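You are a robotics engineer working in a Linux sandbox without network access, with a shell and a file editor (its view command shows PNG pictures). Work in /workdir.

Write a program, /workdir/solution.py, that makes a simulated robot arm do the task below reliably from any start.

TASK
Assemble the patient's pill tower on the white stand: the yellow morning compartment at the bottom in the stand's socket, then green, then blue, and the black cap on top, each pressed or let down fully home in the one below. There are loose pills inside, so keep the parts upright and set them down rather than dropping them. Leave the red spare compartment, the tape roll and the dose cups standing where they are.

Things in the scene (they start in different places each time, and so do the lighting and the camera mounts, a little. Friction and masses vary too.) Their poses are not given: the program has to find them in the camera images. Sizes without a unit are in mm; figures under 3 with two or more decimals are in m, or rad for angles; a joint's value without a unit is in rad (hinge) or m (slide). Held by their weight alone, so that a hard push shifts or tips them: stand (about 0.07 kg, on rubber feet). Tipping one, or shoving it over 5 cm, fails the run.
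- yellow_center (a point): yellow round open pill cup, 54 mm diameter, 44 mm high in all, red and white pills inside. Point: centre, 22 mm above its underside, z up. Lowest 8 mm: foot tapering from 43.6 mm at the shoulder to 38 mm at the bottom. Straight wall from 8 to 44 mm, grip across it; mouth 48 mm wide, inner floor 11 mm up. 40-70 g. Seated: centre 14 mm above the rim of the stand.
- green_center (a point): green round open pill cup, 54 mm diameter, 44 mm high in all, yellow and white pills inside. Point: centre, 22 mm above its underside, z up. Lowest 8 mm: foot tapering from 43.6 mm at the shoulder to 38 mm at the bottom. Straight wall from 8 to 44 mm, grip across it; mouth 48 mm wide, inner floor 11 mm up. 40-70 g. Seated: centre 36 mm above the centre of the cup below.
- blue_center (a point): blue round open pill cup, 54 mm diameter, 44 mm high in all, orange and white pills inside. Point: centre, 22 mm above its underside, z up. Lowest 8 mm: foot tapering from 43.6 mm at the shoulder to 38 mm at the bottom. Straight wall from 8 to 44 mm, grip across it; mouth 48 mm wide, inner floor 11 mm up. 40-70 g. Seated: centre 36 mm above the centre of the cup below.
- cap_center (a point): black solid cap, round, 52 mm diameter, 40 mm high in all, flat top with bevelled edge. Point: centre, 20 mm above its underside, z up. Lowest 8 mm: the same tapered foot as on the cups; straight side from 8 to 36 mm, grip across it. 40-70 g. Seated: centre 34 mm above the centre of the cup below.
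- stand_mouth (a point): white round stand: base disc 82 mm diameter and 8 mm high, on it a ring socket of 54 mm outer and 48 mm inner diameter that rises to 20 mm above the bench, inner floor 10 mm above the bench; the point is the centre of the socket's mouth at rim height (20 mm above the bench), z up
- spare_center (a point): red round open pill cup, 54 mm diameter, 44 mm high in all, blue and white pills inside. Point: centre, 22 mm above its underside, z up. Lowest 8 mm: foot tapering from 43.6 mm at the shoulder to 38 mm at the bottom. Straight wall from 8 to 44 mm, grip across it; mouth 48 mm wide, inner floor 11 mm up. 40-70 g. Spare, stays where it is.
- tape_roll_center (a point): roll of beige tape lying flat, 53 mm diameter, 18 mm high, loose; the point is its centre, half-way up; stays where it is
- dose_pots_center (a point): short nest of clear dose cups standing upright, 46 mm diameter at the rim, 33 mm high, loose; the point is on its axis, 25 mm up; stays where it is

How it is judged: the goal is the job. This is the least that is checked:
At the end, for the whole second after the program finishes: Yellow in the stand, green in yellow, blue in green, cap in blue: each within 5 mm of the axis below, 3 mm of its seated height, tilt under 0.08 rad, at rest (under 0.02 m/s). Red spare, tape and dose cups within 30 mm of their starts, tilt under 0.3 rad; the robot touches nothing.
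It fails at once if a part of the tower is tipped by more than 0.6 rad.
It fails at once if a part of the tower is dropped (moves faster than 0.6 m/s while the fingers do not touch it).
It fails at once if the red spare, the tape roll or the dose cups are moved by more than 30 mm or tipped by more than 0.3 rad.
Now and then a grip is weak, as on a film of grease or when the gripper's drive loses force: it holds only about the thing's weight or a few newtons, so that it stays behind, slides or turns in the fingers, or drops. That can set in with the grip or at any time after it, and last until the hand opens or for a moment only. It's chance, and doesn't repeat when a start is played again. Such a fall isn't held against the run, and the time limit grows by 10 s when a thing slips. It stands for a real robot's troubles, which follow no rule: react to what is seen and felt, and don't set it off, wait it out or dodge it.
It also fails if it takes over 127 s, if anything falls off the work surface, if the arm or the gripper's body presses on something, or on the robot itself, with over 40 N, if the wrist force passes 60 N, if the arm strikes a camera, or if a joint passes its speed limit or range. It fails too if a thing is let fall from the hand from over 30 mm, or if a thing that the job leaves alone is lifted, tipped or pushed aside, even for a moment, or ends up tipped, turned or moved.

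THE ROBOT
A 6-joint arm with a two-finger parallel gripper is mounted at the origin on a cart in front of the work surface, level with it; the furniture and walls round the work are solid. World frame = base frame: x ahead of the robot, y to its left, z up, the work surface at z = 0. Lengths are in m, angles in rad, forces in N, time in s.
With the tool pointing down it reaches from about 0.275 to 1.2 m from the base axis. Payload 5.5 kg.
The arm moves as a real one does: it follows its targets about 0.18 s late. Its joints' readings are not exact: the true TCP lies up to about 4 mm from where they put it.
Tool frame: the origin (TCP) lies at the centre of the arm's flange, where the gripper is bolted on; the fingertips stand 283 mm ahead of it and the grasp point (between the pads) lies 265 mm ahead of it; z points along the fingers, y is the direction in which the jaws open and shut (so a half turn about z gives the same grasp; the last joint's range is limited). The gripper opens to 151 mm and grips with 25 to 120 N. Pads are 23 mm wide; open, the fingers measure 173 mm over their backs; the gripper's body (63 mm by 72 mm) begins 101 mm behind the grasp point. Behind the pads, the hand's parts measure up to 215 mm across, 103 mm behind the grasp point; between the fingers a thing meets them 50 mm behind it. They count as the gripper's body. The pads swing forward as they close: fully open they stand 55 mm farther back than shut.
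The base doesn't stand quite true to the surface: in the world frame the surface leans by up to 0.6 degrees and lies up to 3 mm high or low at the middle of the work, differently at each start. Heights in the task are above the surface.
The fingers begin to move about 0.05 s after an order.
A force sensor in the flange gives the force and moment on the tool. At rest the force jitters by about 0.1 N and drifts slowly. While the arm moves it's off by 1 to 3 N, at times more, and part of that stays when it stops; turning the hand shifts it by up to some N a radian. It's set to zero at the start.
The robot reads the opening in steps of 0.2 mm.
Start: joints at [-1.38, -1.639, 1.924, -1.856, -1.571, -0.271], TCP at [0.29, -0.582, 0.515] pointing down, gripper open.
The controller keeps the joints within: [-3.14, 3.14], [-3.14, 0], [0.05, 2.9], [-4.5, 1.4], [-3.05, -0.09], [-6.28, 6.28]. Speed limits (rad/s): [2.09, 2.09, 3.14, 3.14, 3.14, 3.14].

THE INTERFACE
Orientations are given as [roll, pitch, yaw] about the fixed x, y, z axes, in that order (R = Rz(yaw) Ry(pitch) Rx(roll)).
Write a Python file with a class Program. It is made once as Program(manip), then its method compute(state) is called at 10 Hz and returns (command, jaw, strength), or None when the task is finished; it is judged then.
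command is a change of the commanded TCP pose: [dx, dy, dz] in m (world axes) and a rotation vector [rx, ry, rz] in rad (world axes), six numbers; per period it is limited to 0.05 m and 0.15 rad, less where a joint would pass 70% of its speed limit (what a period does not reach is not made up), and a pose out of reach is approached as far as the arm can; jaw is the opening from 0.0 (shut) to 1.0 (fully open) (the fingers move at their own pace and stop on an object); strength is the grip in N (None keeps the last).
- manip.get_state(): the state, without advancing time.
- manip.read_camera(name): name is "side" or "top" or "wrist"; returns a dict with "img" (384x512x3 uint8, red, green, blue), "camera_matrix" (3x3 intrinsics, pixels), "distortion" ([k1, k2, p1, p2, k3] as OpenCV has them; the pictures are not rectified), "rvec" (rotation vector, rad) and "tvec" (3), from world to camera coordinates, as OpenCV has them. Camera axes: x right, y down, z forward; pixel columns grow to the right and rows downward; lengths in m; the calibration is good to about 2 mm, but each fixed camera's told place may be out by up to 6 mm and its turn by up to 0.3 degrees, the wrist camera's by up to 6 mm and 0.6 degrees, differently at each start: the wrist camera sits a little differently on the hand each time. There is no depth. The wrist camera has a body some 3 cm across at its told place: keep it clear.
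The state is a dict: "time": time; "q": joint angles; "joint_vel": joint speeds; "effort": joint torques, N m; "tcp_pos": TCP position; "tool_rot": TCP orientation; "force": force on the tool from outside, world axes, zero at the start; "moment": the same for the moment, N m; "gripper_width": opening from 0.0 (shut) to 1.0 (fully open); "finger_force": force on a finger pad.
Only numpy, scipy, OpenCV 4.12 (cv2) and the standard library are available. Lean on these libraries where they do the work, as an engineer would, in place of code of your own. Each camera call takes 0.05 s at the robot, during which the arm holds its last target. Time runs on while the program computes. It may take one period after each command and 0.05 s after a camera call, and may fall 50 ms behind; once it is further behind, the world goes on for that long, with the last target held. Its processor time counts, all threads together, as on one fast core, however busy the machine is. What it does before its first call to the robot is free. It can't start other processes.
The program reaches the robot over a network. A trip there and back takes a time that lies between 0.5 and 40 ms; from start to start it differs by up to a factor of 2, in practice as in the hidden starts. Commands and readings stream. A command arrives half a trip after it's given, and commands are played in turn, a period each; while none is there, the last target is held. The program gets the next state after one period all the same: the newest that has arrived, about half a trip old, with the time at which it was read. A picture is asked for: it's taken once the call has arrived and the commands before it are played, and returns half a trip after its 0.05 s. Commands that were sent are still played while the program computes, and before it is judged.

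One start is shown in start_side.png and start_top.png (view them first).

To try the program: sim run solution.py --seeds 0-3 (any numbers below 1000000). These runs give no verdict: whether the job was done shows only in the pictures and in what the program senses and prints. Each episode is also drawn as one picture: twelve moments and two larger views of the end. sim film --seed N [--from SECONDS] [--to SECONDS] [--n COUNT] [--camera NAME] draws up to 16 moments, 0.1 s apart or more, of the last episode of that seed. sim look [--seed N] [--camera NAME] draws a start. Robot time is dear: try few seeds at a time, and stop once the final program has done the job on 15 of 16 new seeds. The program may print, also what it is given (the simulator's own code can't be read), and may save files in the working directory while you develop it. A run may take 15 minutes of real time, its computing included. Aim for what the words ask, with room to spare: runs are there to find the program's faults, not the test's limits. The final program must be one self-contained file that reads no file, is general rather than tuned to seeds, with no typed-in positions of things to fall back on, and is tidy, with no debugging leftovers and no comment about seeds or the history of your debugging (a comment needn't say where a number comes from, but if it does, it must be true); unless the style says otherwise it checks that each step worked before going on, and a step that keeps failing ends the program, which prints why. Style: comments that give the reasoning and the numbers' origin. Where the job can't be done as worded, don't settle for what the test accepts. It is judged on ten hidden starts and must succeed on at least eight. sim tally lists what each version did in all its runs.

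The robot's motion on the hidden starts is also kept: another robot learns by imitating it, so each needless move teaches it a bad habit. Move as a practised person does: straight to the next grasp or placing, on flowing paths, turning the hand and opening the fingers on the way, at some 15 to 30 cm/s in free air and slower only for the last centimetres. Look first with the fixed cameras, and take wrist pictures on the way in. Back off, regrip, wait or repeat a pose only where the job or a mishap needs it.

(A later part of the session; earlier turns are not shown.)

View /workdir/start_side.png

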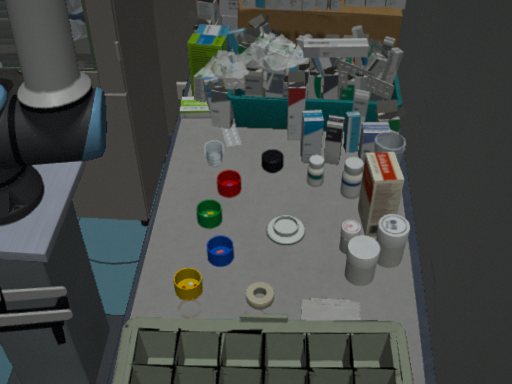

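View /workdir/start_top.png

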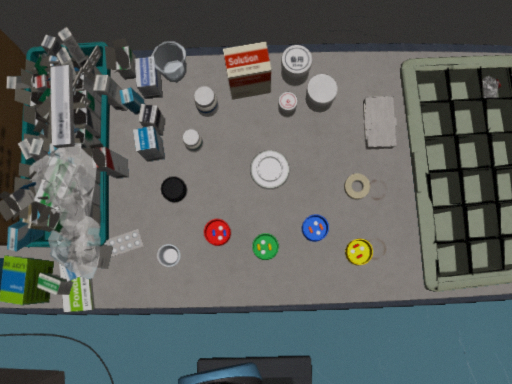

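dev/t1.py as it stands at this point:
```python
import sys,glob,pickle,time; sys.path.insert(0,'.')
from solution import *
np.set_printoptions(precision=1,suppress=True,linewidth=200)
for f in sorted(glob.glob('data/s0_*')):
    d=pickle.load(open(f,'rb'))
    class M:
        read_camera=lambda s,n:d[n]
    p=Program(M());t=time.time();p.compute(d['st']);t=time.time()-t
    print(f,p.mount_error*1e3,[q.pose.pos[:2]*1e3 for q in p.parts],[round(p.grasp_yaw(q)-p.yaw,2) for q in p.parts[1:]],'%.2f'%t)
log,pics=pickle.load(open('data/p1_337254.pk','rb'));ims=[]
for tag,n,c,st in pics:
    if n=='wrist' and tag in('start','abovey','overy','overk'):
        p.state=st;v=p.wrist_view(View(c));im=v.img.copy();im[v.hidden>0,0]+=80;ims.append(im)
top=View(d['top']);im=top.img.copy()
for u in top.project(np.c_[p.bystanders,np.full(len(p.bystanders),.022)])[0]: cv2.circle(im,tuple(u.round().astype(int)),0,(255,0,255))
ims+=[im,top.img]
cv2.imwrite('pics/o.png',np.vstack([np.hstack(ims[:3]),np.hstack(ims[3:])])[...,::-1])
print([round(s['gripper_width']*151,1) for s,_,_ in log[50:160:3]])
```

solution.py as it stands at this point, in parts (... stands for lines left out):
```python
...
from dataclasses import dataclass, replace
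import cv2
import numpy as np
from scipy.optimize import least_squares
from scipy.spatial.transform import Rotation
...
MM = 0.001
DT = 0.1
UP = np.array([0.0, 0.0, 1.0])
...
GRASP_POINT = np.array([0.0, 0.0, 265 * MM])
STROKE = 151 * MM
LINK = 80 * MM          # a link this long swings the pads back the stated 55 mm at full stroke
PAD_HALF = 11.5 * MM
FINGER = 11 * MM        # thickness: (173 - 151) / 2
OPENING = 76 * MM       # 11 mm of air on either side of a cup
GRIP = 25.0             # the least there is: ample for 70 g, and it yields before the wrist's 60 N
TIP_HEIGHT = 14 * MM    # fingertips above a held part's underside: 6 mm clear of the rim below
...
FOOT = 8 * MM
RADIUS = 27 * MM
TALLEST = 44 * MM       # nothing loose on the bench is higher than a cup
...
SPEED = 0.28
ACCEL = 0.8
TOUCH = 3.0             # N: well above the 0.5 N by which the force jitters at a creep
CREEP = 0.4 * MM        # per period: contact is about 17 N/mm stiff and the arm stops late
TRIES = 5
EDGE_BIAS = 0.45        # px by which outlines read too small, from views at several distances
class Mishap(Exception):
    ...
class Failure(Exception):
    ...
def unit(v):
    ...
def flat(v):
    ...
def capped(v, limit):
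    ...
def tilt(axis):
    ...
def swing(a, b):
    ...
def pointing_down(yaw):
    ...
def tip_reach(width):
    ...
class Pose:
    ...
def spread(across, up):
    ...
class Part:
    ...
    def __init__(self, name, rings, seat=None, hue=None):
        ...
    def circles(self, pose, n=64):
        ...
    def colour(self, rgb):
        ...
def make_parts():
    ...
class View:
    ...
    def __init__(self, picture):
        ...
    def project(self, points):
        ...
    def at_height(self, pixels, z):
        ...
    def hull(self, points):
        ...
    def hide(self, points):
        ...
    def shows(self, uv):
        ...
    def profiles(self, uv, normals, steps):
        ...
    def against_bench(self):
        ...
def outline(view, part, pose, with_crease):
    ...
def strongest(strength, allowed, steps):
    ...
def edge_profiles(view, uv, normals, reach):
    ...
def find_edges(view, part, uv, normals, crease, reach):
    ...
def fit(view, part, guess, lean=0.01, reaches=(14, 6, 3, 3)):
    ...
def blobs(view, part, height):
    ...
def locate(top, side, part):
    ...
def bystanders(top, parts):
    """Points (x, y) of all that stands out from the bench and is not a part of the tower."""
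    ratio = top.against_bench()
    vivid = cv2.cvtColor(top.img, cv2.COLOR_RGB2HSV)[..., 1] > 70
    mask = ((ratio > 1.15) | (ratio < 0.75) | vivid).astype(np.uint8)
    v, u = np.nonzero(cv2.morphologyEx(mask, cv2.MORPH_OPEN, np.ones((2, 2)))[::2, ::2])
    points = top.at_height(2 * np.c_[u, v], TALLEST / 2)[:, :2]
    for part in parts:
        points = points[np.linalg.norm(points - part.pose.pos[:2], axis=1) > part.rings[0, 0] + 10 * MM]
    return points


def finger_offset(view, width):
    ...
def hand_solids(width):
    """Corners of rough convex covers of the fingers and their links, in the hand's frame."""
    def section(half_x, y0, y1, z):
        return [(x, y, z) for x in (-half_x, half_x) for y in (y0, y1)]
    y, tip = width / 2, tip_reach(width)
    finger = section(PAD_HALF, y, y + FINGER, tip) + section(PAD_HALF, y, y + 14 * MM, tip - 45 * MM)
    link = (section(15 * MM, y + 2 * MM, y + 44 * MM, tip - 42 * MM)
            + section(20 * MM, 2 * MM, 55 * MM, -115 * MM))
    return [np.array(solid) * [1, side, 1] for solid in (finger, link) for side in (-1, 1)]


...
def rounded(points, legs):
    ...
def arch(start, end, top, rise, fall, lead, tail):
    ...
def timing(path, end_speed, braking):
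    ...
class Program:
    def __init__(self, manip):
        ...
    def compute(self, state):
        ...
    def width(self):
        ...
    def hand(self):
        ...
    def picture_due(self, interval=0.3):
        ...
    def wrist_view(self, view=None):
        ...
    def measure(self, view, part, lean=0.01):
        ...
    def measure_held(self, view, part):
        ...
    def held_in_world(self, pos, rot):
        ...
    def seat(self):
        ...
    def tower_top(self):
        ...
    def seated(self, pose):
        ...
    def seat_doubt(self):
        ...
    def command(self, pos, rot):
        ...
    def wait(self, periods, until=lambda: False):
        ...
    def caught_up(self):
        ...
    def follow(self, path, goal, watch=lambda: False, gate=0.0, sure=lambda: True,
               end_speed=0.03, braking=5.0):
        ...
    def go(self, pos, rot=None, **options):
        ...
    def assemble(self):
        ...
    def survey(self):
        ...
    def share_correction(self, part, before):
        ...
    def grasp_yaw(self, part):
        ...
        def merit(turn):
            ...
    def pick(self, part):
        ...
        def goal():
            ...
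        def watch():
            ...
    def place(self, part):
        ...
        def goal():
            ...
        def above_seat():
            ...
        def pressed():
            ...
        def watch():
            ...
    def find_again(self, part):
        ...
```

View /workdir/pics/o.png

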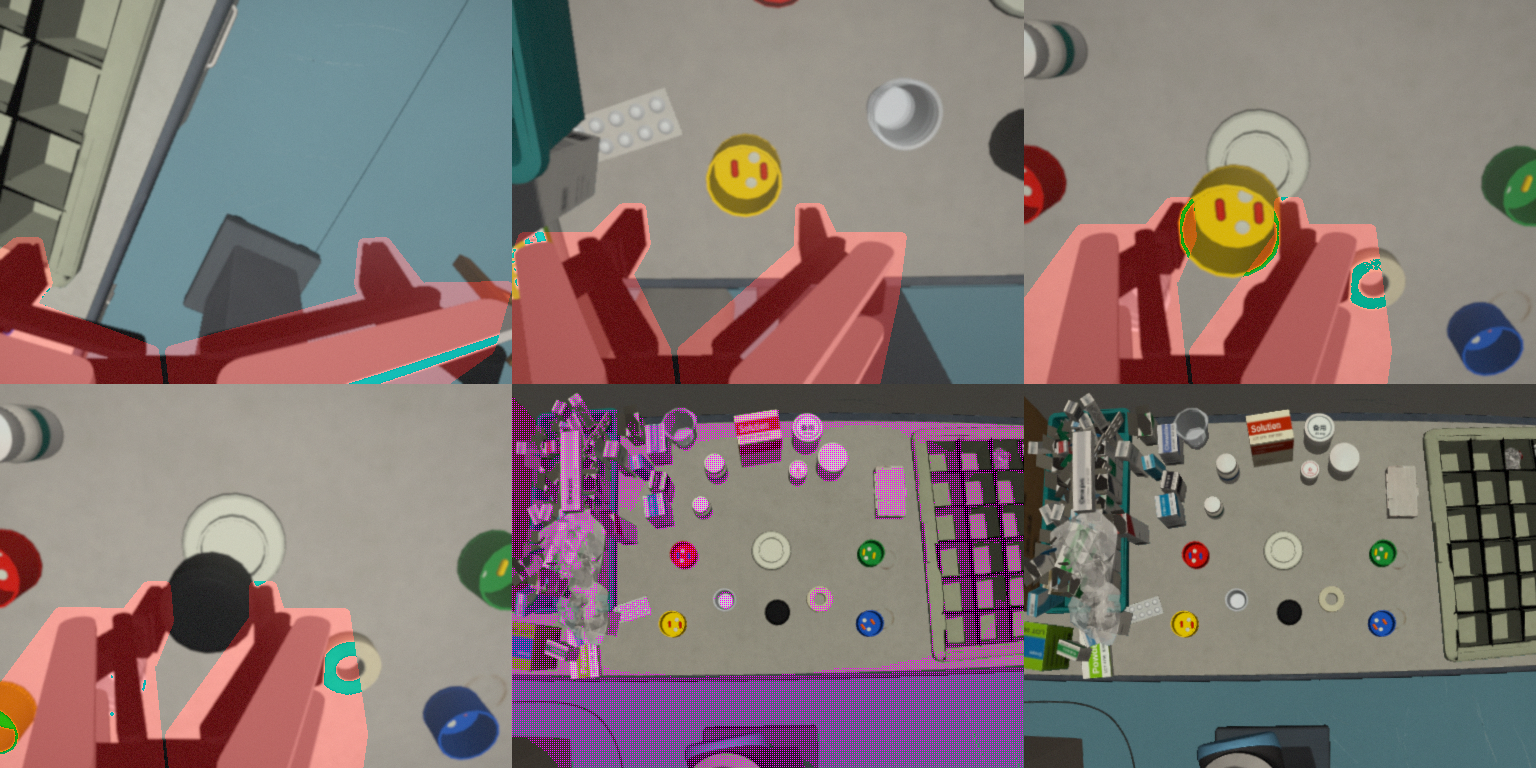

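```bash
cd /workdir; python3 - <<'E'
s=open('solution.py').read()
s=s.replace('''section(15 * MM, y + 2 * MM, y + 44 * MM, tip - 42 * MM)
            + section(20 * MM, 2 * MM, 55 * MM, -115 * MM))''','''section(15 * MM, y + 7 * MM, y + 44 * MM, tip - 42 * MM)
            + section(20 * MM, 7 * MM, 55 * MM, -115 * MM))''')
a=s.index('    ratio = top.against_bench()');b=s.index('    v, u = np.nonzero')
s=s[:a]+'''    among = np.zeros_like(top.hidden)
    cv2.fillConvexPoly(among, top.hull(np.array([p.pose.pos for p in parts])).astype(np.int32), 1)
    bare = Pose(parts[0].pose.pos, UP, None)
    ring = parts[0].pose.pos + 1.3 * (parts[0].circles(bare)[0] - parts[0].pose.pos)
    bench = np.median(top.profiles(top.project(ring)[0], np.zeros((len(ring), 2)), np.zeros(1)), axis=(0, 1))
    ratio = cv2.blur(top.img, (2, 2)) / bench
    mask = ((np.abs(ratio.mean(-1) - 1) > 0.2) | (np.ptp(ratio, axis=-1) > 0.15)).astype(np.uint8)
'''+s[b:]
a=s.index('    among = ');b=s.index('    ratio = cv2.blur')
s=s[:a]+'''    stand = parts[0]
    around = stand.pose.pos + 1.3 * (stand.circles(stand.pose) - stand.pose.pos)
    u, v = top.project(around)[0].astype(int).T
    bench = np.median(top.img[v, u], axis=0)
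'''+s[b:]
s=s.replace('46 * MM','44 * MM')
open('solution.py','w').write(s)
E
python3 dev/t1.py; python3 dev/mk.py; sim run dev/run.py --seeds 0-3
```

View /workdir/pics/o.png

```text
data/s0_223004.pk [-5.6  1.9 -1.4] [array([661.3, -17.7]), array([491.2, -40.9]), array([526.2,  59.6]), array([471.1, 152.9]), array([ 482. , -235.4])] [np.float64(0.0), np.float64(0.0), np.float64(0.0), np.float64(0.0)] 0.12
data/s0_276365.pk [-0.9  0.6  2.8] [array([645.3, -74.2]), array([492.1, -39.7]), array([ 472.6, -227.5]), array([ 514. , -135.2]), array([601.5, 138.5])] [np.float64(0.0), np.float64(0.0), np.float64(0.0), np.float64(0.0)] 0.12
data/s0_283458.pk [-4.1  2.  -4.5] [array([662.6, -52.1]), array([529.9,  62.5]), array([493.8, -37.6]), array([611.5, 133.4]), array([ 478.8, -239. ])] [np.float64(0.0), np.float64(0.0), np.float64(0.0), np.float64(0.0)] 0.11
data/s0_306733.pk [3.1 2.2 1. ] [array([614.6, -54.7]), array([607.8, 139.8]), array([512.4,  52.8]), array([ 517.7, -136.3]), array([ 604.5, -247.8])] [np.float64(0.0), np.float64(0.0), np.float64(0.0), np.float64(0.0)] 0.13
data/s0_326670.pk [-0.1  0.6 -4.8] [array([670.9, -89.1]), array([462.5, 144.5]), array([ 518.2, -147.9]), array([610.3, 131. ]), array([513. ,  48.8])] [np.float64(0.0), np.float64(0.0), np.float64(0.0), np.float64(0.0)] 0.12
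data/s0_337254.pk [-2.7 -3.6 -3.2] [array([617.9, -35.5]), array([466.4, 168.6]), array([ 604.5, -240.2]), array([ 460.3, -233.1]), array([486.8, -45.2])] [np.float64(0.13), np.float64(0.0), np.float64(0.0), np.float64(0.0)] 0.14
[87.6, 51.6, 51.6, 51.6, 51.6, 51.6, 51.6, 51.6, 51.6, 51.6, 51.6, 51.6, 51.6, 51.6, 51.6, 51.6, 51.6, 51.6, 51.6, 51.6, 51.6, 51.6, 51.6, 51.6, 51.6, 51.6, 51.6, 51.6, 51.6, 51.6, 51.6, 51.6, 73.8, 87.6, 87.6, 87.6, 87.6]
seed 0: ran (26.28 s, 0.08 s of it while the program computed)
  peaks (forces smoothed over 0.04 s; joint_speed as a share of its limit): {'wrist_N': 12.38, 'joint_speed': 0.28}
  printed:
    7.1 seated True [ 0.6 -0.3  1. ] tilt 0.009
    12.2 seated True [ 1.  -0.3  1.3] tilt 0.010
    17.5 seated True [ 0.8 -0.2  0.2] tilt 0.016
    24.1 seated True [-0.  -0.5 -1.4] tilt 0.006
    The tower is complete.
    id 283458 mount [-4.1  2.  -4.5] pics 39
seed 1: ran (27.01 s, 0.09 s of it while the program computed)
  peaks (forces smoothed over 0.04 s; joint_speed as a share of its limit): {'wrist_N': 15.29, 'joint_speed': 0.33}
  printed:
    7.6 seated True [ 0.4 -0.3  1.6] tilt 0.005
    13.0 seated True [ 0.7 -0.4  0.2] tilt 0.005
    19.0 seated True [ 0.8 -0.4  0.2] tilt 0.005
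    24.9 seated True [-0.1 -0.4 -1.9] tilt 0.012
    The tower is complete.
    id 337254 mount [-2.7 -3.6 -3.2] pics 41
seed 2: ran (26.09 s, 0.08 s of it while the program computed)
  peaks (forces smoothed over 0.04 s; joint_speed as a share of its limit): {'wrist_N': 11.64, 'joint_speed': 0.28}
  printed:
    6.4 seated True [ 0.5 -0.3  2.1] tilt 0.008
    11.1 seated True [ 0.8 -0.4  1.8] tilt 0.010
    17.3 seated True [ 1.2 -0.3  0.2] tilt 0.017
    23.9 seated True [ 0.1 -0.2 -1.2] tilt 0.005
    The tower is complete.
    id 223004 mount [-5.6  1.9 -1.4] pics 39
seed 3: ran (27.86 s, 0.08 s of it while the program computed)
  peaks (forces smoothed over 0.04 s; joint_speed as a share of its limit): {'wrist_N': 10.23, 'joint_speed': 0.33}
  printed:
    8.5 seated True [ 0.2 -0.5  2.5] tilt 0.014
    13.4 seated True [ 0.7 -0.3  0.5] tilt 0.017
    19.4 seated True [ 1.  -0.6 -0.1] tilt 0.020
    25.7 seated True [-0.1 -0.5 -1.7] tilt 0.010
    The tower is complete.
    id 326670 mount [-0.1  0.6 -4.8] pics 42
seed 0 drawn, picture: /workdir/pics/film_12_0.png
seed 1 drawn, picture: /workdir/pics/film_12_1.png
seed 2 drawn, picture: /workdir/pics/film_12_2.png
seed 3 drawn, picture: /workdir/pics/film_12_3.png
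4 run
```

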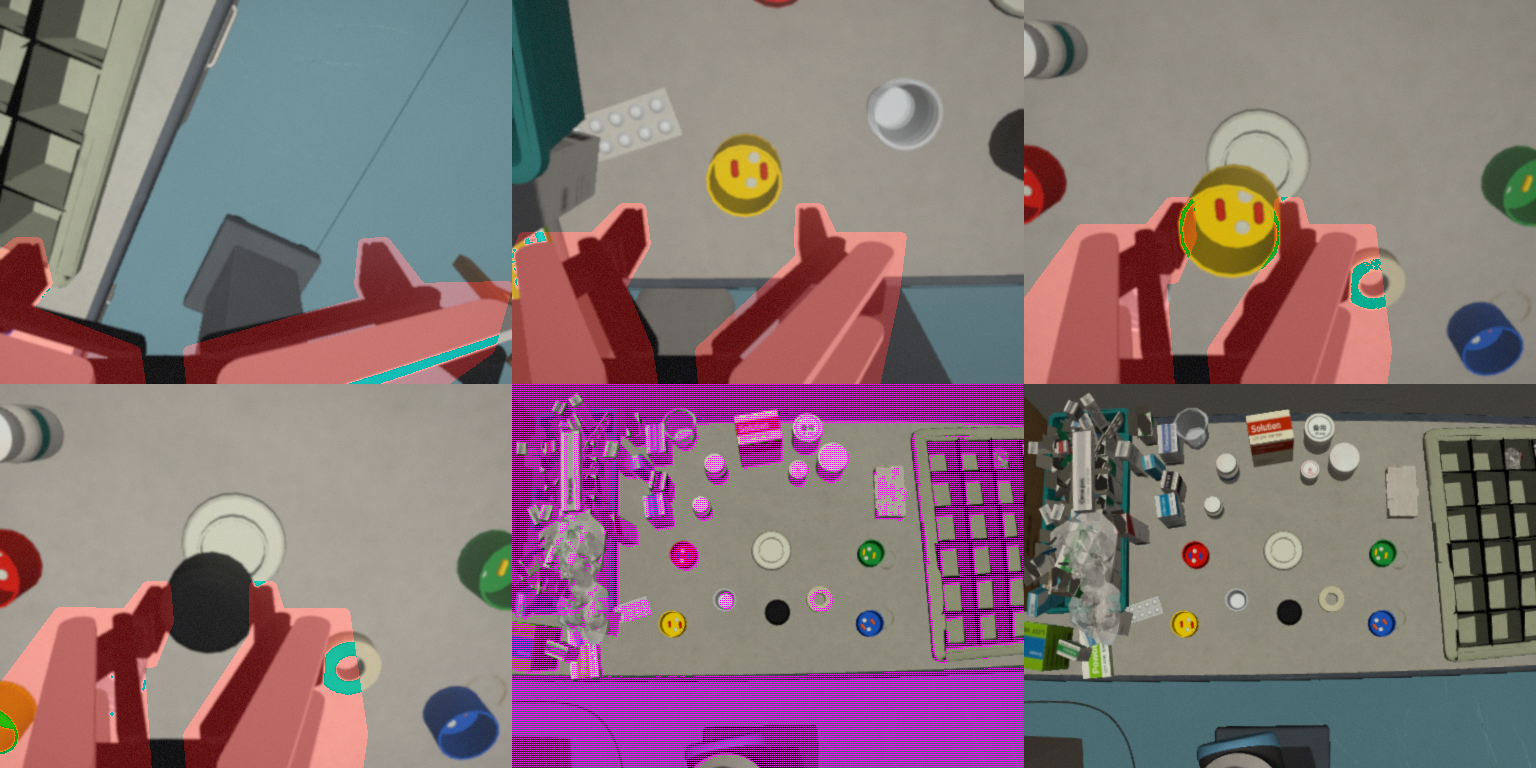

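View /workdir/pics/film_12_1.png

```bash
cd /workdir; cat > dev/show.py <<'E'
import pickle,sys,numpy as np
np.set_printoptions(precision=1,suppress=True,linewidth=200)
log,pics,ev=pickle.load(open(f'data/r_{sys.argv[1]}.pk','rb'))
a,b=(float(x) for x in sys.argv[2:4]); mode=sys.argv[4] if len(sys.argv)>4 else 'es'
from scipy.spatial.transform import Rotation as R
rows=[(float(e.split()[0]),'      '+e) for e in ev] if 'e' in mode else []
prev=None
for st,p,o,t in log:
    h=st['tcp_pos']+R.from_euler('xyz',st['tool_rot']).apply([0,0,.265])
    v=0 if prev is None else np.linalg.norm(h-prev[0])/(st['time']-prev[1]); prev=h,st['time']
    if 's' in mode: rows.append((round(st['time'],2)-1e-4,'%.2f cmd %s act %s v %.0f o %.0f w %.1f ff %.0f F %s cpu %.0f'%(st['time'],p*1e3,h*1e3,v*1e3,o*1e3,st['gripper_width']*151,st['finger_force'],st['force'],t*1e3)))
for t,r in sorted(rows,key=lambda r:r[0]):
    if a<=t<=b: print(r)
E
python3 dev/show.py 337254 0 13.5; python3 dev/show.py 337254 13.5 30 e;python3 dev/show.py 326670 0 30 e
```

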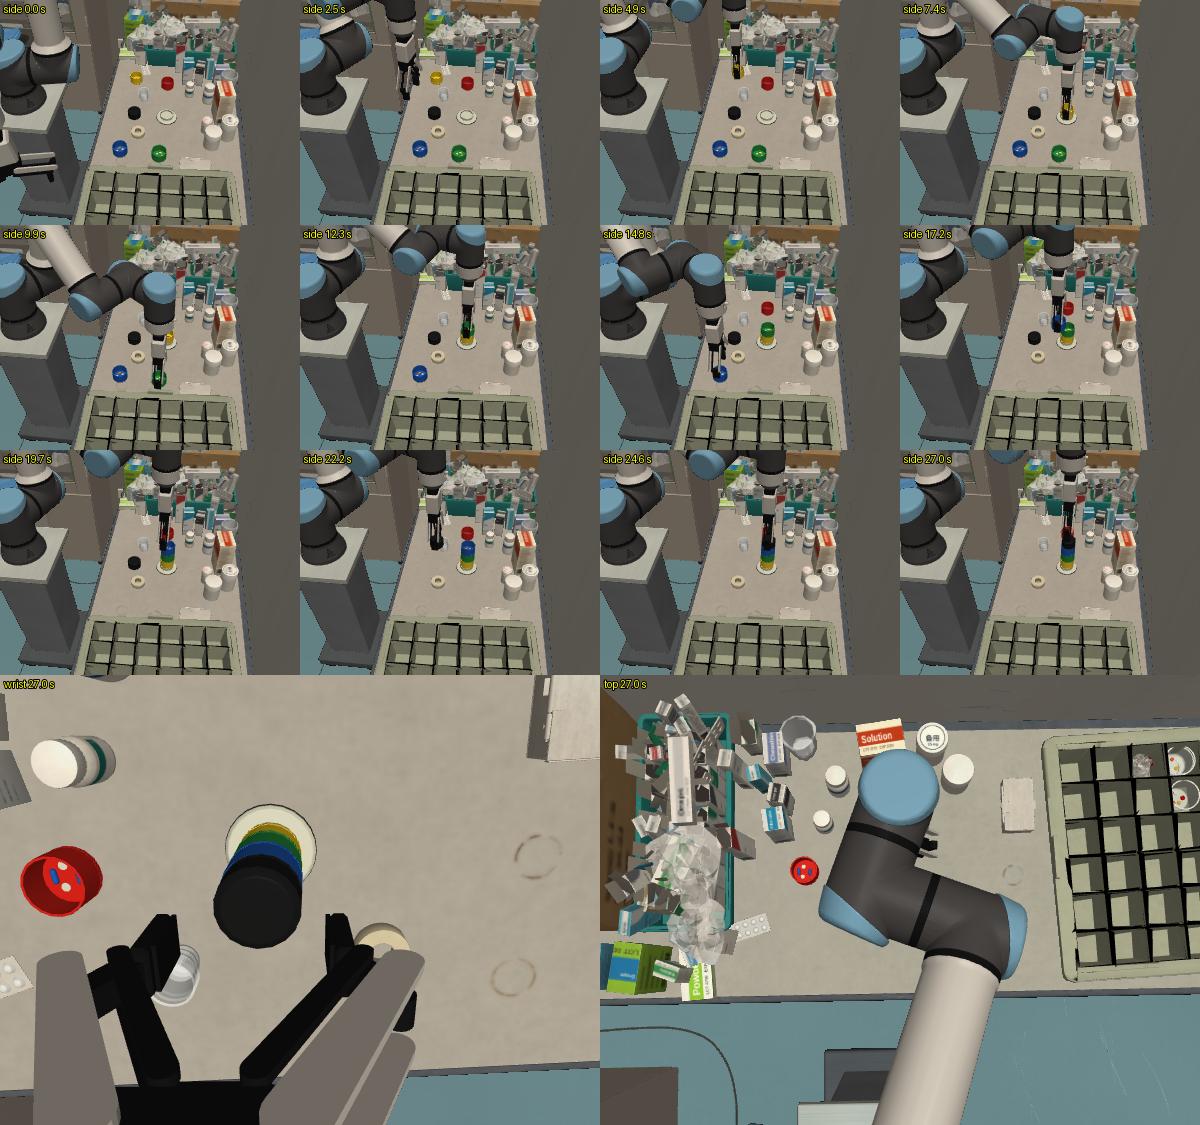

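```text
0.35 cmd [ 293.2 -566.6  247.4] act [ 289.7 -581.7  250.2] v 1 o 76 w 146.5 ff 0 F [-0.2 -0.2  0.5] cpu 0
0.45 cmd [ 297.7 -547.5  243.8] act [ 290.2 -579.4  249.7] v 24 o 76 w 134.6 ff 0 F [-0.5 -0.8  0.8] cpu 0
0.55 cmd [ 303.8 -521.6  239. ] act [ 292.  -571.8  248.2] v 79 o 76 w 118.8 ff 0 F [ 0.  -0.7  0.9] cpu 0
0.65 cmd [ 310.1 -494.8  234. ] act [ 295.5 -557.6  245.7] v 149 o 76 w 100.2 ff 0 F [-0.  -1.  -0.7] cpu 0
0.75 cmd [ 316.5 -468.   229. ] act [ 300.5 -536.7  241.9] v 219 o 76 w 80.7 ff 0 F [ 0.4  0.2 -2.3] cpu 0
0.85 cmd [ 322.8 -441.1  224. ] act [ 306.5 -511.9  237.4] v 258 o 76 w 75.9 ff 0 F [-0.5 -0.7 -0.1] cpu 1
0.95 cmd [ 329.1 -414.3  219. ] act [ 312.8 -485.8  232.6] v 273 o 76 w 75.9 ff 0 F [0.6 0.4 0.1] cpu 0
1.05 cmd [ 335.4 -387.5  214. ] act [ 319.1 -459.1  227.7] v 278 o 76 w 75.9 ff 0 F [-0.4 -0.2  1.1] cpu 1
1.15 cmd [ 341.7 -360.7  209. ] act [ 325.4 -432.4  222.7] v 280 o 76 w 75.9 ff 0 F [-0.6 -0.1 -1.8] cpu 0
1.25 cmd [ 348.  -333.9  204. ] act [ 331.8 -405.6  217.7] v 280 o 76 w 75.9 ff 0 F [1.1 0.6 0.5] cpu 0
1.35 cmd [ 354.4 -307.1  199. ] act [ 338.1 -378.8  212.7] v 280 o 76 w 75.9 ff 0 F [0.9 0.8 0.5] cpu 0
1.45 cmd [ 360.7 -280.2  194. ] act [ 344.5 -351.9  207.7] v 280 o 76 w 75.9 ff 0 F [ 2.9  2.3 -0.7] cpu 1
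1.55 cmd [ 367.  -253.4  189. ] act [ 350.8 -325.1  202.6] v 280 o 76 w 75.9 ff 0 F [1.5 2.2 0.2] cpu 0
1.65 cmd [ 373.3 -226.6  184. ] act [ 357.2 -298.3  197.6] v 280 o 76 w 75.9 ff 0 F [ 0.8  3.4 -0.5] cpu 0
1.75 cmd [ 379.6 -199.8  179. ] act [ 363.6 -271.5  192.6] v 280 o 76 w 75.9 ff 0 F [ 1.1  2.3 -0.7] cpu 0
1.85 cmd [ 385.9 -173.   174. ] act [ 369.9 -244.7  187.5] v 280 o 76 w 75.9 ff 0 F [2.7 3.  2.7] cpu 0
1.95 cmd [ 392.2 -146.2  169. ] act [ 376.3 -217.9  182.5] v 280 o 76 w 75.9 ff 0 F [ 3.5  3.6 -0.7] cpu 0
2.05 cmd [ 398.6 -119.3  164. ] act [ 382.6 -191.2  177.5] v 280 o 76 w 75.9 ff 0 F [2.2 3.2 0.3] cpu 0
2.15 cmd [404.9 -92.5 159. ] act [ 389.  -164.4  172.5] v 279 o 76 w 75.9 ff 0 F [ 2.6  5.1 -0.6] cpu 0
2.25 cmd [411.2 -65.7 154. ] act [ 395.3 -137.6  167.5] v 280 o 76 w 75.9 ff 0 F [ 4.2  4.5 -0.8] cpu 0
2.35 cmd [417.5 -38.9 149. ] act [ 401.6 -110.8  162.4] v 280 o 76 w 75.9 ff 0 F [2.8 4.5 0.6] cpu 0
2.45 cmd [423.8 -12.1 144. ] act [407.9 -84.1 157.4] v 279 o 76 w 75.9 ff 0 F [2.4 3.1 0.2] cpu 0
2.55 cmd [430.1  14.7 139.1] act [414.2 -57.3 152.5] v 279 o 76 w 75.9 ff 0 F [ 2.5  5.1 -0.7] cpu 0
2.65 cmd [436.5  41.6 134.1] act [420.5 -30.5 147.5] v 280 o 76 w 75.9 ff 0 F [2.9 5.2 1.2] cpu 0
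2.75 cmd [442.8  68.4 129.1] act [426.8  -3.8 142.5] v 279 o 76 w 75.9 ff 0 F [2.7 4.6 1.6] cpu 0
2.85 cmd [449.   95.1 123.3] act [433.1  23.  137.6] v 279 o 76 w 75.9 ff 0 F [3.2 5.  0.3] cpu 0
2.95 cmd [455.2 121.  114.9] act [439.4  49.7 132.6] v 279 o 76 w 75.9 ff 0 F [0.8 4.9 0.5] cpu 0
3.05 cmd [462.6 139.3 100.9] act [445.8  76.3 127.1] v 279 o 76 w 75.9 ff 0 F [ 2.2  4.3 -0.6] cpu 9
      3.05 meas yellow True [469.1 160.4  -1.8] [ 0.9 -0.2] 1.00 hand [445.8  76.4 127.1] pic 3
3.20 cmd [466.9 153.2  84.9] act [453.6 110.4 117.5] v 241 o 76 w 75.9 ff 0 F [ 3.3  6.6 -0. ] cpu 0
3.30 cmd [468.8 159.8  67.5] act [459.2 127.2 108.2] v 200 o 76 w 75.9 ff 0 F [1.9 6.6 0.5] cpu 1
3.40 cmd [469.6 160.2  49.6] act [464.2 142.3  94.7] v 208 o 76 w 75.9 ff 0 F [2.9 6.5 1.3] cpu 9
      3.40 meas yellow True [469.8 160.1  -1.5] [ 0.9 -0.1] 0.99 hand [464.2 142.3  94.7] pic 4
3.55 cmd [469.8 160.1  37.9] act [467.8 155.7  73.5] v 170 o 76 w 75.9 ff 0 F [2.6 8.1 0. ] cpu 1
3.65 cmd [469.8 160.1  30.8] act [469.2 158.7  59.9] v 139 o 76 w 75.9 ff 0 F [ 2.2  7.1 -0.9] cpu 0
3.75 cmd [469.8 160.1  26.5] act [469.6 159.7  46.8] v 131 o 76 w 75.9 ff 0 F [ 3.8  7.2 -0.8] cpu 0
3.85 cmd [469.8 160.1  25.8] act [469.6 160.   37. ] v 98 o 76 w 75.9 ff 0 F [ 2.7  7.1 -0.8] cpu 1
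3.95 cmd [469.8 160.1  25.8] act [469.6 160.1  30.6] v 64 o 0 w 75.9 ff 0 F [ 1.9  6.5 -1.1] cpu 0
4.05 cmd [469.8 160.1  25.8] act [469.7 160.1  27.5] v 31 o 0 w 69.7 ff 0 F [ 2.   7.2 -0.4] cpu 0
4.15 cmd [469.8 160.1  25.8] act [469.7 160.1  26.3] v 12 o 0 w 53.7 ff 1 F [2.4 6.8 0.8] cpu 0
4.25 cmd [469.8 160.1  29.8] act [470.3 160.1  26.4] v 6 o 0 w 52.7 ff 25 F [-2.7  6.7 14.5] cpu 0
4.35 cmd [469.8 160.1  41.8] act [470.3 160.1  26.6] v 1 o 0 w 52.7 ff 26 F [2.6 7.3 2.1] cpu 0
4.45 cmd [470.4 159.3  58.6] act [469.7 160.1  28.5] v 21 o 0 w 52.7 ff 26 F [ 1.9  6.2 -1.8] cpu 0
4.55 cmd [474.8 153.5  71.6] act [469.6 160.   36. ] v 74 o 0 w 52.7 ff 26 F [ 3.4  7.2 -1.4] cpu 0
4.65 cmd [483.8 140.6  81.5] act [470.3 159.3  48.6] v 127 o 0 w 52.7 ff 26 F [ 2.7  6.4 -0.5] cpu 8
      4.65 held yellow True [ 0.3  0.  27.9] [0.5 0. ] 1.00 hand [470.3 159.3  48.6] pic 5
4.80 cmd [498.8 120.2  87.5] act [474.3 154.5  66.4] v 126 o 0 w 52.7 ff 26 F [ 2.   8.2 -0. ] cpu 0
4.90 cmd [515.4  97.8  89.2] act [480.  146.4  75.1] v 131 o 0 w 52.7 ff 26 F [ 0.6  8.6 -0.3] cpu 0
5.00 cmd [532.1  75.3  89.2] act [491.1 131.6  82.4] v 199 o 0 w 52.7 ff 26 F [0.4 6.8 0.9] cpu 10
      5.00 held yellow True [ 0.3 -0.  27.9] [0.6 0.2] 1.00 hand [491.1 131.6  82.4] pic 6
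5.15 cmd [548.7  52.8  89.2] act [510.3 105.7  88. ] v 218 o 0 w 52.7 ff 26 F [1.7 7.  0.6] cpu 0
5.25 cmd [565.4  30.3  89.2] act [523.1  88.3  88.9] v 216 o 0 w 52.7 ff 26 F [ 1.4  8.1 -2.1] cpu 0
5.35 cmd [582.1   7.9  89.2] act [538.5  67.7  89.3] v 257 o 0 w 52.7 ff 26 F [ 1.7  5.1 -0.3] cpu 9
      5.35 held yellow True [ 0.3  0.1 27.8] [0.7 0. ] 1.00 hand [538.5  67.7  89.3] pic 7
5.51 cmd [598.  -13.5  89.2] act [560.3  38.   89.4] v 233 o 0 w 52.7 ff 26 F [ 1.9  7.1 -0.1] cpu 0
5.61 cmd [609.4 -28.9  87.7] act [573.   20.8  89.3] v 214 o 0 w 52.7 ff 26 F [ 1.9  7.7 -0.9] cpu 0
5.71 cmd [617.6 -39.2  80.1] act [587.7   1.1  89.3] v 246 o 0 w 52.7 ff 26 F [ 2.1  5.5 -2.2] cpu 11
      5.71 held yellow True [ 0.3  0.  27.8] [0.6 0.1] 1.00 hand [587.8   1.1  89.3] pic 8
      5.71 meas stand True [622.4 -45.2  -2.2] [0.7 0.1] 1.00 hand [587.8   1.1  89.3] pic 8
5.86 cmd [621.4 -44.1  67.9] act [604.8 -22.   87.9] v 192 o 0 w 52.7 ff 26 F [2.7 5.4 0.4] cpu 0
5.96 cmd [622.2 -45.1  58.3] act [612.4 -32.1  83.5] v 134 o 0 w 52.7 ff 26 F [ 1.8  5.5 -0. ] cpu 0
6.06 cmd [622.  -45.4  51.4] act [618.  -39.4  74.8] v 126 o 0 w 52.7 ff 26 F [3.6 4.9 0.6] cpu 13
      6.06 held yellow True [ 0.4  0.1 27.8] [0.5 0.1] 1.00 hand [618.  -39.4  74.8] pic 9
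      6.06 meas stand True [622.2 -45.7  -2.8] [0.6 0.5] 1.00 hand [618.  -39.4  74.8] pic 9
6.21 cmd [622.  -45.5  46.9] act [621.2 -43.9  62. ] v 93 o 0 w 52.7 ff 26 F [2.2 6.2 0.3] cpu 0
6.31 cmd [622.  -45.5  44. ] act [621.8 -44.9  55.8] v 63 o 0 w 52.7 ff 26 F [ 2.6  5.8 -0.5] cpu 0
6.41 cmd [621.9 -45.6  41.9] act [621.9 -45.3  50.4] v 54 o 0 w 52.7 ff 26 F [2.4 6.2 0.3] cpu 14
      6.41 held yellow True [ 0.4 -0.  27.9] [0.5 0.3] 1.00 hand [621.9 -45.3  50.4] pic 10
      6.41 meas stand True [622.1 -45.7  -3. ] [0.4 0.7] 0.98 hand [621.9 -45.3  50.4] pic 10
6.56 cmd [621.9 -45.6  40.5] act [621.8 -45.4  45.3] v 34 o 0 w 52.7 ff 26 F [ 3.2  6.2 -0.2] cpu 0
6.66 cmd [621.8 -45.6  39.8] act [621.8 -45.5  43.3] v 21 o 0 w 52.7 ff 26 F [ 2.5  6.  -0.1] cpu 0
6.76 cmd [621.8 -45.6  39.4] act [621.8 -45.6  41.6] v 17 o 0 w 52.7 ff 26 F [2.6 5.9 0.3] cpu 0
6.86 cmd [621.8 -45.6  39. ] act [621.8 -45.6  40.5] v 11 o 0 w 52.7 ff 26 F [ 2.9  6.8 -0.1] cpu 0
6.96 cmd [621.8 -45.6  38.6] act [621.8 -45.6  39.8] v 7 o 0 w 52.7 ff 26 F [2.6 6.6 0.1] cpu 0
7.06 cmd [621.8 -45.6  38.2] act [621.8 -45.6  39.3] v 5 o 0 w 52.7 ff 26 F [ 3.1  6.1 -0.2] cpu 0
7.16 cmd [621.8 -45.6  37.8] act [621.8 -45.6  38.9] v 4 o 0 w 52.7 ff 26 F [ 2.7  6.1 -0.4] cpu 0
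7.26 cmd [621.8 -45.6  37.4] act [621.8 -45.6  38.5] v 4 o 0 w 52.7 ff 26 F [ 2.5  5.8 -0. ] cpu 0
7.36 cmd [621.8 -45.6  38.2] act [621.9 -45.6  38.2] v 3 o 76 w 52.7 ff 27 F [0.9 6.2 5.9] cpu 0
7.46 cmd [621.8 -45.6  38.2] act [622.  -45.7  37.9] v 3 o 76 w 59.2 ff 0 F [2.4 5.7 0.8] cpu 0
7.56 cmd [621.8 -45.6  42.2] act [621.8 -45.6  37.9] v 1 o 76 w 74.8 ff 0 F [2.2 5.7 0.5] cpu 10
      7.56 meas yellow True [622.6 -45.9  10.5] [0.3 0.4] 0.89 hand [621.8 -45.6  37.9] pic 11
7.71 cmd [621.8 -45.6  54.2] act [621.7 -45.6  38.4] v 3 o 76 w 75.9 ff 0 F [ 2.6  6.1 -0. ] cpu 0
7.81 cmd [621.8 -45.6  69.2] act [621.7 -45.6  40.8] v 25 o 76 w 75.9 ff 0 F [ 2.5  6.2 -0.7] cpu 0
7.91 cmd [621.6 -49.5  77.8] act [621.6 -45.5  48.3] v 74 o 76 w 75.9 ff 0 F [ 2.2  5.5 -1. ] cpu 0
8.01 cmd [620.6 -62.3  83. ] act [621.8 -45.9  59.9] v 117 o 76 w 75.9 ff 0 F [2.  7.  0.4] cpu 0
8.11 cmd [619.1 -84.1  83.9] act [621.9 -48.4  70.7] v 111 o 76 w 75.9 ff 0 F [2.8 7.4 0.5] cpu 0
8.21 cmd [ 617.1 -111.7   83.9] act [621.3 -56.7  78.2] v 112 o 76 w 75.9 ff 0 F [ 2.5  9.  -0.7] cpu 0
8.31 cmd [ 615.1 -139.6   83.9] act [620.3 -72.6  82. ] v 164 o 76 w 75.9 ff 0 F [1.8 8.6 0.8] cpu 1
8.41 cmd [ 613.1 -167.6   83.1] act [618.8 -95.4  83.4] v 228 o 76 w 75.9 ff 0 F [3.6 6.9 0.7] cpu 0
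8.51 cmd [ 611.  -195.4   81.1] act [ 617.  -121.5   83.7] v 262 o 76 w 75.9 ff 0 F [ 2.8  6.5 -0.3] cpu 0
8.61 cmd [ 609.2 -221.6   76.9] act [ 615.1 -148.9   83.4] v 274 o 76 w 75.9 ff 0 F [ 2.4  7.8 -0.8] cpu 14
      8.61 meas green False [ 607.2 -248.4   -1.8] [0. 0.] 0.00 hand [ 615.1 -148.9   83.4] pic 12
8.76 cmd [ 607.8 -239.8   70.4] act [ 612.3 -185.    81.6] v 242 o 76 w 75.9 ff 0 F [3.3 6.6 0. ] cpu 0
8.86 cmd [ 607.3 -247.8   62.2] act [ 610.8 -206.1   78.9] v 212 o 76 w 75.9 ff 0 F [2.3 4.9 1.2] cpu 0
8.96 cmd [ 607.6 -250.3   51.1] act [ 609.4 -225.9   74. ] v 204 o 76 w 75.9 ff 0 F [1.5 5.3 0.1] cpu 9
      8.96 meas green True [ 607.8 -251.2   -1.4] [0.3 0.3] 0.98 hand [ 609.3 -227.3   73.5] pic 13
9.12 cmd [ 607.7 -250.9   38.9] act [ 607.8 -243.4   64.4] v 127 o 76 w 75.9 ff 0 F [2.  5.1 1.2] cpu 0
9.22 cmd [ 607.8 -251.1   31.4] act [ 607.8 -247.9   56.9] v 88 o 76 w 75.9 ff 0 F [2.8 5.9 1.6] cpu 0
9.32 cmd [ 607.8 -251.1   26.9] act [ 607.8 -249.9   46.6] v 104 o 76 w 75.9 ff 0 F [ 2.5  6.1 -0.1] cpu 1
9.42 cmd [ 607.8 -251.2   25.9] act [ 607.7 -250.7   37.5] v 92 o 76 w 75.9 ff 0 F [ 2.3  6.2 -0.6] cpu 0
9.52 cmd [ 607.8 -251.2   25.9] act [ 607.6 -250.9   31. ] v 64 o 76 w 75.9 ff 0 F [2.3 6.2 0.1] cpu 0
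9.62 cmd [ 607.8 -251.2   25.9] act [ 607.6 -251.    27.7] v 34 o 0 w 75.9 ff 0 F [2.4 6.4 0.6] cpu 0
9.72 cmd [ 607.8 -251.2   25.9] act [ 607.7 -251.1   26.5] v 12 o 0 w 69.7 ff 0 F [2.9 6.1 0.5] cpu 0
9.82 cmd [ 607.8 -251.2   29.9] act [ 607.7 -251.1   26.1] v 4 o 0 w 53.9 ff 21 F [-1.9  8.5 26.2] cpu 0
9.92 cmd [ 607.8 -251.2   41.9] act [ 608.  -251.3   26.5] v 5 o 0 w 53.7 ff 26 F [ 2.2  5.6 -0.4] cpu 0
10.02 cmd [ 607.8 -250.4   61.8] act [ 607.6 -251.    28.6] v 21 o 0 w 53.7 ff 26 F [ 2.4  6.4 -2.2] cpu 0
10.12 cmd [ 608.3 -243.8   81.1] act [ 607.5 -250.9   36.2] v 77 o 0 w 53.7 ff 26 F [ 2.7  5.6 -2. ] cpu 0
10.22 cmd [ 609.6 -230.7   95.6] act [ 607.7 -250.3   50.6] v 144 o 0 w 53.7 ff 26 F [ 3.   4.1 -1. ] cpu 8
      10.22 held green True [-0.4  0.1 28.1] [ 0.5 -0.1] 1.00 hand [ 607.7 -250.3   50.6] pic 14
10.37 cmd [ 611.2 -209.8  105.4] act [ 608.6 -245.3   74.1] v 160 o 0 w 53.7 ff 26 F [ 2.8  4.2 -0.2] cpu 0
10.47 cmd [ 613.2 -182.4  109.8] act [ 609.3 -236.8   86.5] v 151 o 0 w 53.7 ff 26 F [ 2.7  4.  -0.6] cpu 0
10.57 cmd [ 615.3 -154.5  110.1] act [ 610.8 -221.1   97.8] v 193 o 0 w 53.7 ff 26 F [ 2.4  4.2 -1.1] cpu 10
      10.57 held green True [-0.4  0.  28.1] [0.6 0.1] 1.00 hand [ 610.8 -221.1   97.8] pic 15
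10.72 cmd [ 617.3 -126.6  110.1] act [ 613.1 -191.3  107.3] v 209 o 0 w 53.7 ff 26 F [1.9 3.9 0.6] cpu 0
10.82 cmd [619.3 -98.7 110.1] act [ 614.6 -170.   109.2] v 215 o 0 w 53.7 ff 26 F [ 1.3  6.2 -0.5] cpu 0
10.92 cmd [620.3 -73.  109.8] act [ 616.6 -144.4  109.9] v 256 o 0 w 53.7 ff 26 F [3.1 6.  0.1] cpu 15
      10.92 held green True [-0.4  0.  28.1] [0.6 0.1] 1.00 hand [ 616.6 -144.4  109.9] pic 16
      10.92 meas yellow True [621.2 -45.6  10.2] [0.9 0.1] 0.91 hand [ 616.6 -144.4  109.9] pic 16
11.07 cmd [621.3 -55.4 106.5] act [ 618.9 -108.9  110. ] v 237 o 0 w 53.7 ff 26 F [1.3 5.2 0.2] cpu 0
11.17 cmd [621.9 -47.1  99. ] act [620.  -88.3 109.8] v 207 o 0 w 53.7 ff 26 F [2.6 5.5 0.2] cpu 0
11.27 cmd [623.  -46.1  91.3] act [621.  -69.  107.8] v 194 o 0 w 53.7 ff 26 F [3.  6.9 0. ] cpu 13
      11.27 held green True [-0.5 -0.  28.4] [0.6 0. ] 1.00 hand [621.  -69.  107.8] pic 17
      11.27 meas yellow True [623.3 -46.7  10.7] [-1.   1.3] 0.98 hand [621.  -69.  107.8] pic 17
11.42 cmd [623.3 -46.2  85.9] act [621.7 -52.  101. ] v 122 o 0 w 53.7 ff 26 F [ 2.8  6.7 -0.7] cpu 0
11.52 cmd [623.4 -46.3  82.2] act [622.5 -48.1  95.6] v 67 o 0 w 53.7 ff 26 F [ 3.   5.6 -0.2] cpu 0
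11.62 cmd [623.7 -46.1  79.3] act [622.9 -46.8  89.8] v 59 o 0 w 53.7 ff 26 F [ 1.6  5.8 -1. ] cpu 15
      11.62 held green True [-0.5 -0.1 28.3] [0.8 0.2] 1.00 hand [622.9 -46.8  89.8] pic 18
      11.62 meas yellow True [624.1 -46.4  10.3] [-2.3  1.2] 1.00 hand [622.9 -46.8  89.8] pic 18
11.78 cmd [623.7 -46.   77.6] act [623.2 -46.3  83.6] v 40 o 0 w 53.7 ff 26 F [ 2.5  6.1 -0.7] cpu 0
11.88 cmd [623.8 -46.   76.4] act [623.5 -46.2  81.1] v 25 o 0 w 53.7 ff 26 F [ 2.3  5.5 -0.1] cpu 0
11.97 cmd [624.1 -46.1  76.4] act [623.6 -46.1  79. ] v 21 o 0 w 53.7 ff 26 F [ 2.6  5.2 -0.1] cpu 9
      11.97 held green True [-1.1 -0.1 28.8] [1.4 0.3] 0.96 hand [623.6 -46.1  78.9] pic 19
12.12 cmd [624.1 -46.1  76. ] act [623.7 -46.   76.9] v 13 o 0 w 53.7 ff 26 F [ 3.   5.5 -0.4] cpu 0
12.22 cmd [624.1 -46.1  75.6] act [623.9 -46.   76.5] v 5 o 0 w 53.7 ff 26 F [2.6 5.7 0.3] cpu 0
12.32 cmd [624.1 -46.1  75.2] act [624.  -46.1  76.2] v 3 o 0 w 53.7 ff 26 F [2.8 5.7 0. ] cpu 0
12.43 cmd [624.1 -46.1  74.8] act [624.1 -46.1  75.8] v 4 o 0 w 53.7 ff 26 F [2.4 5.6 0.3] cpu 0
12.53 cmd [624.1 -46.1  74.4] act [624.1 -46.1  75.4] v 4 o 0 w 53.7 ff 26 F [2.3 5.7 0.5] cpu 0
12.62 cmd [624.1 -46.1  74. ] act [624.1 -46.1  75. ] v 4 o 0 w 53.7 ff 26 F [2.4 6.1 0.5] cpu 0
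12.72 cmd [624.1 -46.1  73.6] act [624.1 -46.1  74.6] v 4 o 0 w 53.7 ff 26 F [2.1 6.  0.5] cpu 0
12.82 cmd [624.1 -46.1  74.4] act [624.2 -46.1  74.4] v 3 o 76 w 53.7 ff 27 F [0.1 7.1 6.2] cpu 0
12.93 cmd [624.1 -46.1  74.4] act [624.2 -46.1  74.1] v 3 o 76 w 60.1 ff 0 F [2.5 5.9 0.8] cpu 0
13.03 cmd [624.1 -46.1  78.4] act [624.1 -46.1  74.1] v 1 o 76 w 75.2 ff 0 F [2.2 6.1 1. ] cpu 10
      13.03 meas green True [624.  -46.3  46.5] [0.4 0.2] 0.95 hand [624.1 -46.1  74.1] pic 20
13.18 cmd [624.1 -46.1  90.4] act [624.  -46.1  74.5] v 3 o 76 w 75.9 ff 0 F [2.2 6.1 0.1] cpu 0
13.28 cmd [624.1 -46.1 105.2] act [623.9 -46.   76.9] v 24 o 76 w 75.9 ff 0 F [ 2.9  6.4 -1.1] cpu 1
13.38 cmd [621.6 -49.2 113.8] act [623.9 -46.   84.4] v 75 o 76 w 75.9 ff 0 F [ 2.7  6.6 -1.1] cpu 0
13.47 cmd [613.4 -59.1 118.9] act [624.  -46.3  96.1] v 116 o 76 w 75.9 ff 0 F [2.2 5.9 0.1] cpu 0
      14.28 meas blue True [ 462.4 -245.1   -1.8] [0.7 0.2] 0.94 hand [ 523.1 -170.   118.2] pic 21
      14.62 meas blue True [ 462.2 -243.9   -0.9] [0.9 0.4] 1.00 hand [ 476.1 -228.8   94.5] pic 22
      15.88 held blue True [ 0.   0.  27.5] [0.9 0.1] 1.00 hand [ 462.  -243.7   36.7] pic 23
      16.23 held blue True [-0.   0.  27.5] [0.9 0.1] 1.00 hand [ 468.3 -237.2   96.9] pic 24
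      16.58 held blue True [ 0.   0.  27.5] [0.9 0.1] 1.00 hand [ 500.3 -198.5  140.7] pic 25
      16.93 held blue True [ 0.1 -0.  27.6] [0.8 0.2] 1.00 hand [ 551.6 -135.7  145.6] pic 26
      17.28 held blue True [ 0.2 -0.4 27.8] [0.5 0.8] 0.84 hand [602.3 -73.7 145. ] pic 27
      17.28 meas green True [623.8 -46.3  46.5] [0.5 0.3] 0.94 hand [602.3 -73.7 145. ] pic 27
      17.63 held blue True [ 0.2 -0.1 27.5] [0.5 0.4] 0.94 hand [622.8 -47.8 128.8] pic 28
      17.63 meas green True [624.1 -46.5  46.8] [0.5 0.4] 0.90 hand [622.8 -47.8 128.8] pic 28
      17.98 held blue True [ 0.3 -0.  27.4] [0.5 0.2] 0.98 hand [623.9 -46.5 115.6] pic 29
      19.04 meas blue True [625.1 -46.8  83. ] [-0.2  0.5] 0.95 hand [624.  -46.4 109.5] pic 30
      19.79 meas cap True [488.3 -55.8  -2.7] [ 0.3 -0.3] 0.86 hand [598.1 -48.1 154.6] pic 31
      20.14 meas cap True [489.  -55.3  -2.6] [ 0.7 -0. ] 0.88 hand [529.8 -53.4 148.7] pic 32
      20.49 meas cap True [489.3 -54.9  -2.3] [0.7 0.2] 0.91 hand [494.4 -55.6  92.9] pic 33
      21.64 held cap True [-0.1 -0.3 27.8] [0.5 1.1] 0.88 hand [489.  -54.8  35.4] pic 34
      22.00 held cap True [ 0.1 -0.4 27.9] [-0.5  1.1] 0.83 hand [493.1 -55.1  98.1] pic 35
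      22.35 held cap True [-0.1 -0.3 27.8] [1.  0.5] 0.87 hand [520.4 -53.7 166.7] pic 36
      22.70 held cap True [-0.  -0.3 27.9] [0.  0.4] 0.89 hand [580.4 -50.  182.4] pic 37
      22.70 meas blue True [625.4 -46.8  83.2] [-0.9  0.9] 0.92 hand [580.4 -50.  182.4] pic 37
      23.05 held cap True [-0.1 -0.4 27.8] [1.1 1.1] 0.89 hand [622.  -47.1 168.9] pic 38
      23.05 meas blue True [625.5 -47.   83.3] [-0.9  0.5] 0.95 hand [622.  -47.1 168.9] pic 38
      23.40 held cap True [-0.1 -0.3 27.8] [0.8 1.2] 0.86 hand [625.1 -47.1 153.7] pic 39
      24.86 meas cap True [625.1 -47.2 117.4] [1.2 0.3] 0.89 hand [625.2 -47.1 144.9] pic 40
      2.94 meas yellow True [462.4 149.8  -5.4] [-0.3 -1.3] 0.98 hand [440.7  48.6 128.5] pic 3
      3.29 meas yellow True [462.9 149.3  -5.2] [-0.2 -1.1] 1.00 hand [458.  124.9  94.5] pic 4
      4.54 held yellow True [ 0.5 -0.2 27.4] [-0.9  0.7] 1.00 hand [463.4 148.7  45.4] pic 5
      4.89 held yellow True [ 0.5 -0.2 27.4] [-0.9  0.6] 1.00 hand [486.2 123.4  81.5] pic 6
      5.24 held yellow True [ 0.5 -0.3 27.4] [-0.9  0.8] 0.91 hand [540.5  62.6  89.3] pic 7
      5.60 held yellow True [ 0.6 -0.3 27. ] [-0.9  0.8] 0.87 hand [594.8   1.4  89.5] pic 8
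      5.95 held yellow True [ 0.5 -0.3 27.5] [-1.   0.9] 1.00 hand [646.6 -57.   88.3] pic 9
      5.95 meas stand True [670.6 -86.6  -5.5] [ 0.4 -0.1] 0.87 hand [646.6 -57.   88.3] pic 9
      6.30 held yellow True [ 0.5 -0.3 27.5] [-1.1  0.7] 1.00 hand [668.4 -83.9  65.4] pic 10
      6.30 meas stand True [670.4 -86.8  -5.3] [0.2 0.1] 0.96 hand [668.4 -83.9  65.4] pic 10
      6.65 held yellow True [ 0.5 -0.4 27.5] [-1.1  1. ] 0.99 hand [669.9 -86.8  44.7] pic 11
      6.65 meas stand True [670.5 -86.8  -4.8] [ 0.1 -0. ] 0.98 hand [669.9 -86.8  44.7] pic 11
      8.51 meas yellow True [670.7 -87.3   9.7] [-1.4 -0.1] 0.93 hand [669.9 -87.2  33. ] pic 12
      9.36 meas green False [ 518.1 -142.7   -5.4] [0. 0.] 0.00 hand [ 628.4 -103.    82.7] pic 13
      9.71 meas green True [ 517.2 -145.7   -5.7] [-0.4 -0.5] 0.95 hand [ 553.9 -130.3   78.3] pic 14
      10.86 held green True [ 0.5 -0.2 27.3] [-1.   0.7] 1.00 hand [ 516.9 -145.5   31.9] pic 15
      11.21 held green True [ 0.6 -0.3 27.3] [-1.   0.8] 1.00 hand [ 530.8 -140.9   82.9] pic 16
      11.57 held green True [ 0.8 -0.3 26.6] [-0.9  0.7] 1.00 hand [ 589.2 -119.   107.4] pic 17
      11.57 meas yellow True [670.3 -87.1   9.7] [-1.2  0.9] 1.00 hand [ 589.2 -119.   107.4] pic 17
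      11.92 held green True [ 0.6 -0.3 27.2] [-1.1  1. ] 1.00 hand [654.1 -93.4 104.4] pic 18
      11.92 meas yellow True [672.  -87.7   9.5] [-3.7  1.2] 1.00 hand [654.1 -93.4 104.4] pic 18
      12.27 held green True [ 0.5 -0.4 27.4] [-0.8  1. ] 1.00 hand [669.3 -87.5  85.2] pic 19
      12.27 meas yellow True [672.1 -87.8   9.4] [-4.2  1.1] 0.75 hand [669.3 -87.5  85.2] pic 19
      13.42 meas green True [671.4 -87.8  45.9] [-1.7 -0.3] 0.96 hand [670.1 -87.7  72.4] pic 20
      14.57 meas blue True [609.7 135.2  -5.1] [-0.7 -0.4] 0.98 hand [636.7  40.4 118. ] pic 21
      14.93 meas blue True [610.9 134.4  -3.4] [-0.7 -0.7] 1.00 hand [617.1 110.9  97.2] pic 22
      16.18 held blue True [ 0.5 -0.2 27.4] [-1.1  0.6] 1.00 hand [610.5 134.4  34.2] pic 23
      16.52 held blue True [ 0.5 -0.2 27.3] [-1.2  0.7] 1.00 hand [613.  125.8  94.5] pic 24
      16.88 held blue True [ 0.5 -0.2 27.4] [-1.1  0.7] 1.00 hand [625.9  78.2 139.6] pic 25
      17.23 held blue True [ 0.5 -0.3 27.4] [-1.1  0.7] 0.83 hand [6.469e+02 1.000e-01 1.447e+02] pic 26
      17.23 meas green True [672.3 -87.2  46. ] [-1.6 -1.2] 0.93 hand [6.469e+02 1.000e-01 1.447e+02] pic 26
      17.58 held blue True [ 0.5 -0.2 27.3] [-1.2  0.6] 1.00 hand [666.4 -69.7 141.8] pic 27
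      17.58 meas green True [671.8 -87.7  46. ] [-2.1 -0.6] 0.94 hand [666.4 -69.7 141.8] pic 27
      17.93 held blue True [ 0.6 -0.3 27.3] [-1.3  0.7] 0.98 hand [670.5 -87.5 122.7] pic 28
      17.93 meas green True [671.6 -87.9  46.2] [-2.  -0.4] 0.91 hand [670.5 -87.5 122.7] pic 28
      18.28 held blue True [ 0.2 -0.4 27.7] [-0.8  1. ] 0.88 hand [670.3 -88.1 113.2] pic 29
      19.43 meas blue True [671.9 -88.6  82.1] [-2.   0.1] 0.94 hand [670.6 -88.3 108.5] pic 30
      20.49 meas cap True [510.9  52.2  -6.6] [-0.4 -0.2] 0.96 hand [595.3 -19.7 154.8] pic 31
      20.84 meas cap True [512.   52.2  -6.5] [-0.4 -0.4] 1.00 hand [537.5  29.9 129.1] pic 32
      21.19 meas cap True [512.5  52.1  -5.9] [-0.5 -0.4] 1.00 hand [513.8  50.7  65.1] pic 33
      22.24 held cap True [ 0.2 -0.5 27.3] [-0.9  1.9] 0.96 hand [512.1  52.2  31.7] pic 34
      22.59 held cap True [ 0.2 -0.5 27.3] [-0.9  1.5] 0.97 hand [516.1  48.5  96.1] pic 35
      22.95 held cap True [ 0.2 -0.6 27.3] [-0.6  1.6] 0.97 hand [539.8  27.4 162.4] pic 36
      23.30 held cap True [ 0.2 -0.6 27.4] [-1.3  2. ] 0.97 hand [591.5 -18.2 180.8] pic 37
      23.65 held cap True [ 0.5 -0.4 27. ] [-1.4  1.7] 0.97 hand [649.6 -69.9 180. ] pic 38
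      23.65 meas blue True [672.6 -88.4  82.1] [-3.   0.2] 0.94 hand [649.6 -69.9 180. ] pic 38
      24.00 held cap True [ 0.2 -0.5 27.5] [-1.4  1.1] 0.94 hand [670.1 -88.1 161.9] pic 39
      24.00 meas blue True [672.3 -88.7  82.2] [-2.7  0.1] 0.90 hand [670.1 -88.1 161.9] pic 39
      24.36 held cap True [ 0.4 -0.4 27.4] [-2.   0.8] 0.92 hand [670.9 -88.9 150.3] pic 40
      25.71 meas cap True [671.2 -89.1 116.5] [-0.9  0.6] 0.90 hand [670.9 -89.  143.6] pic 41
```

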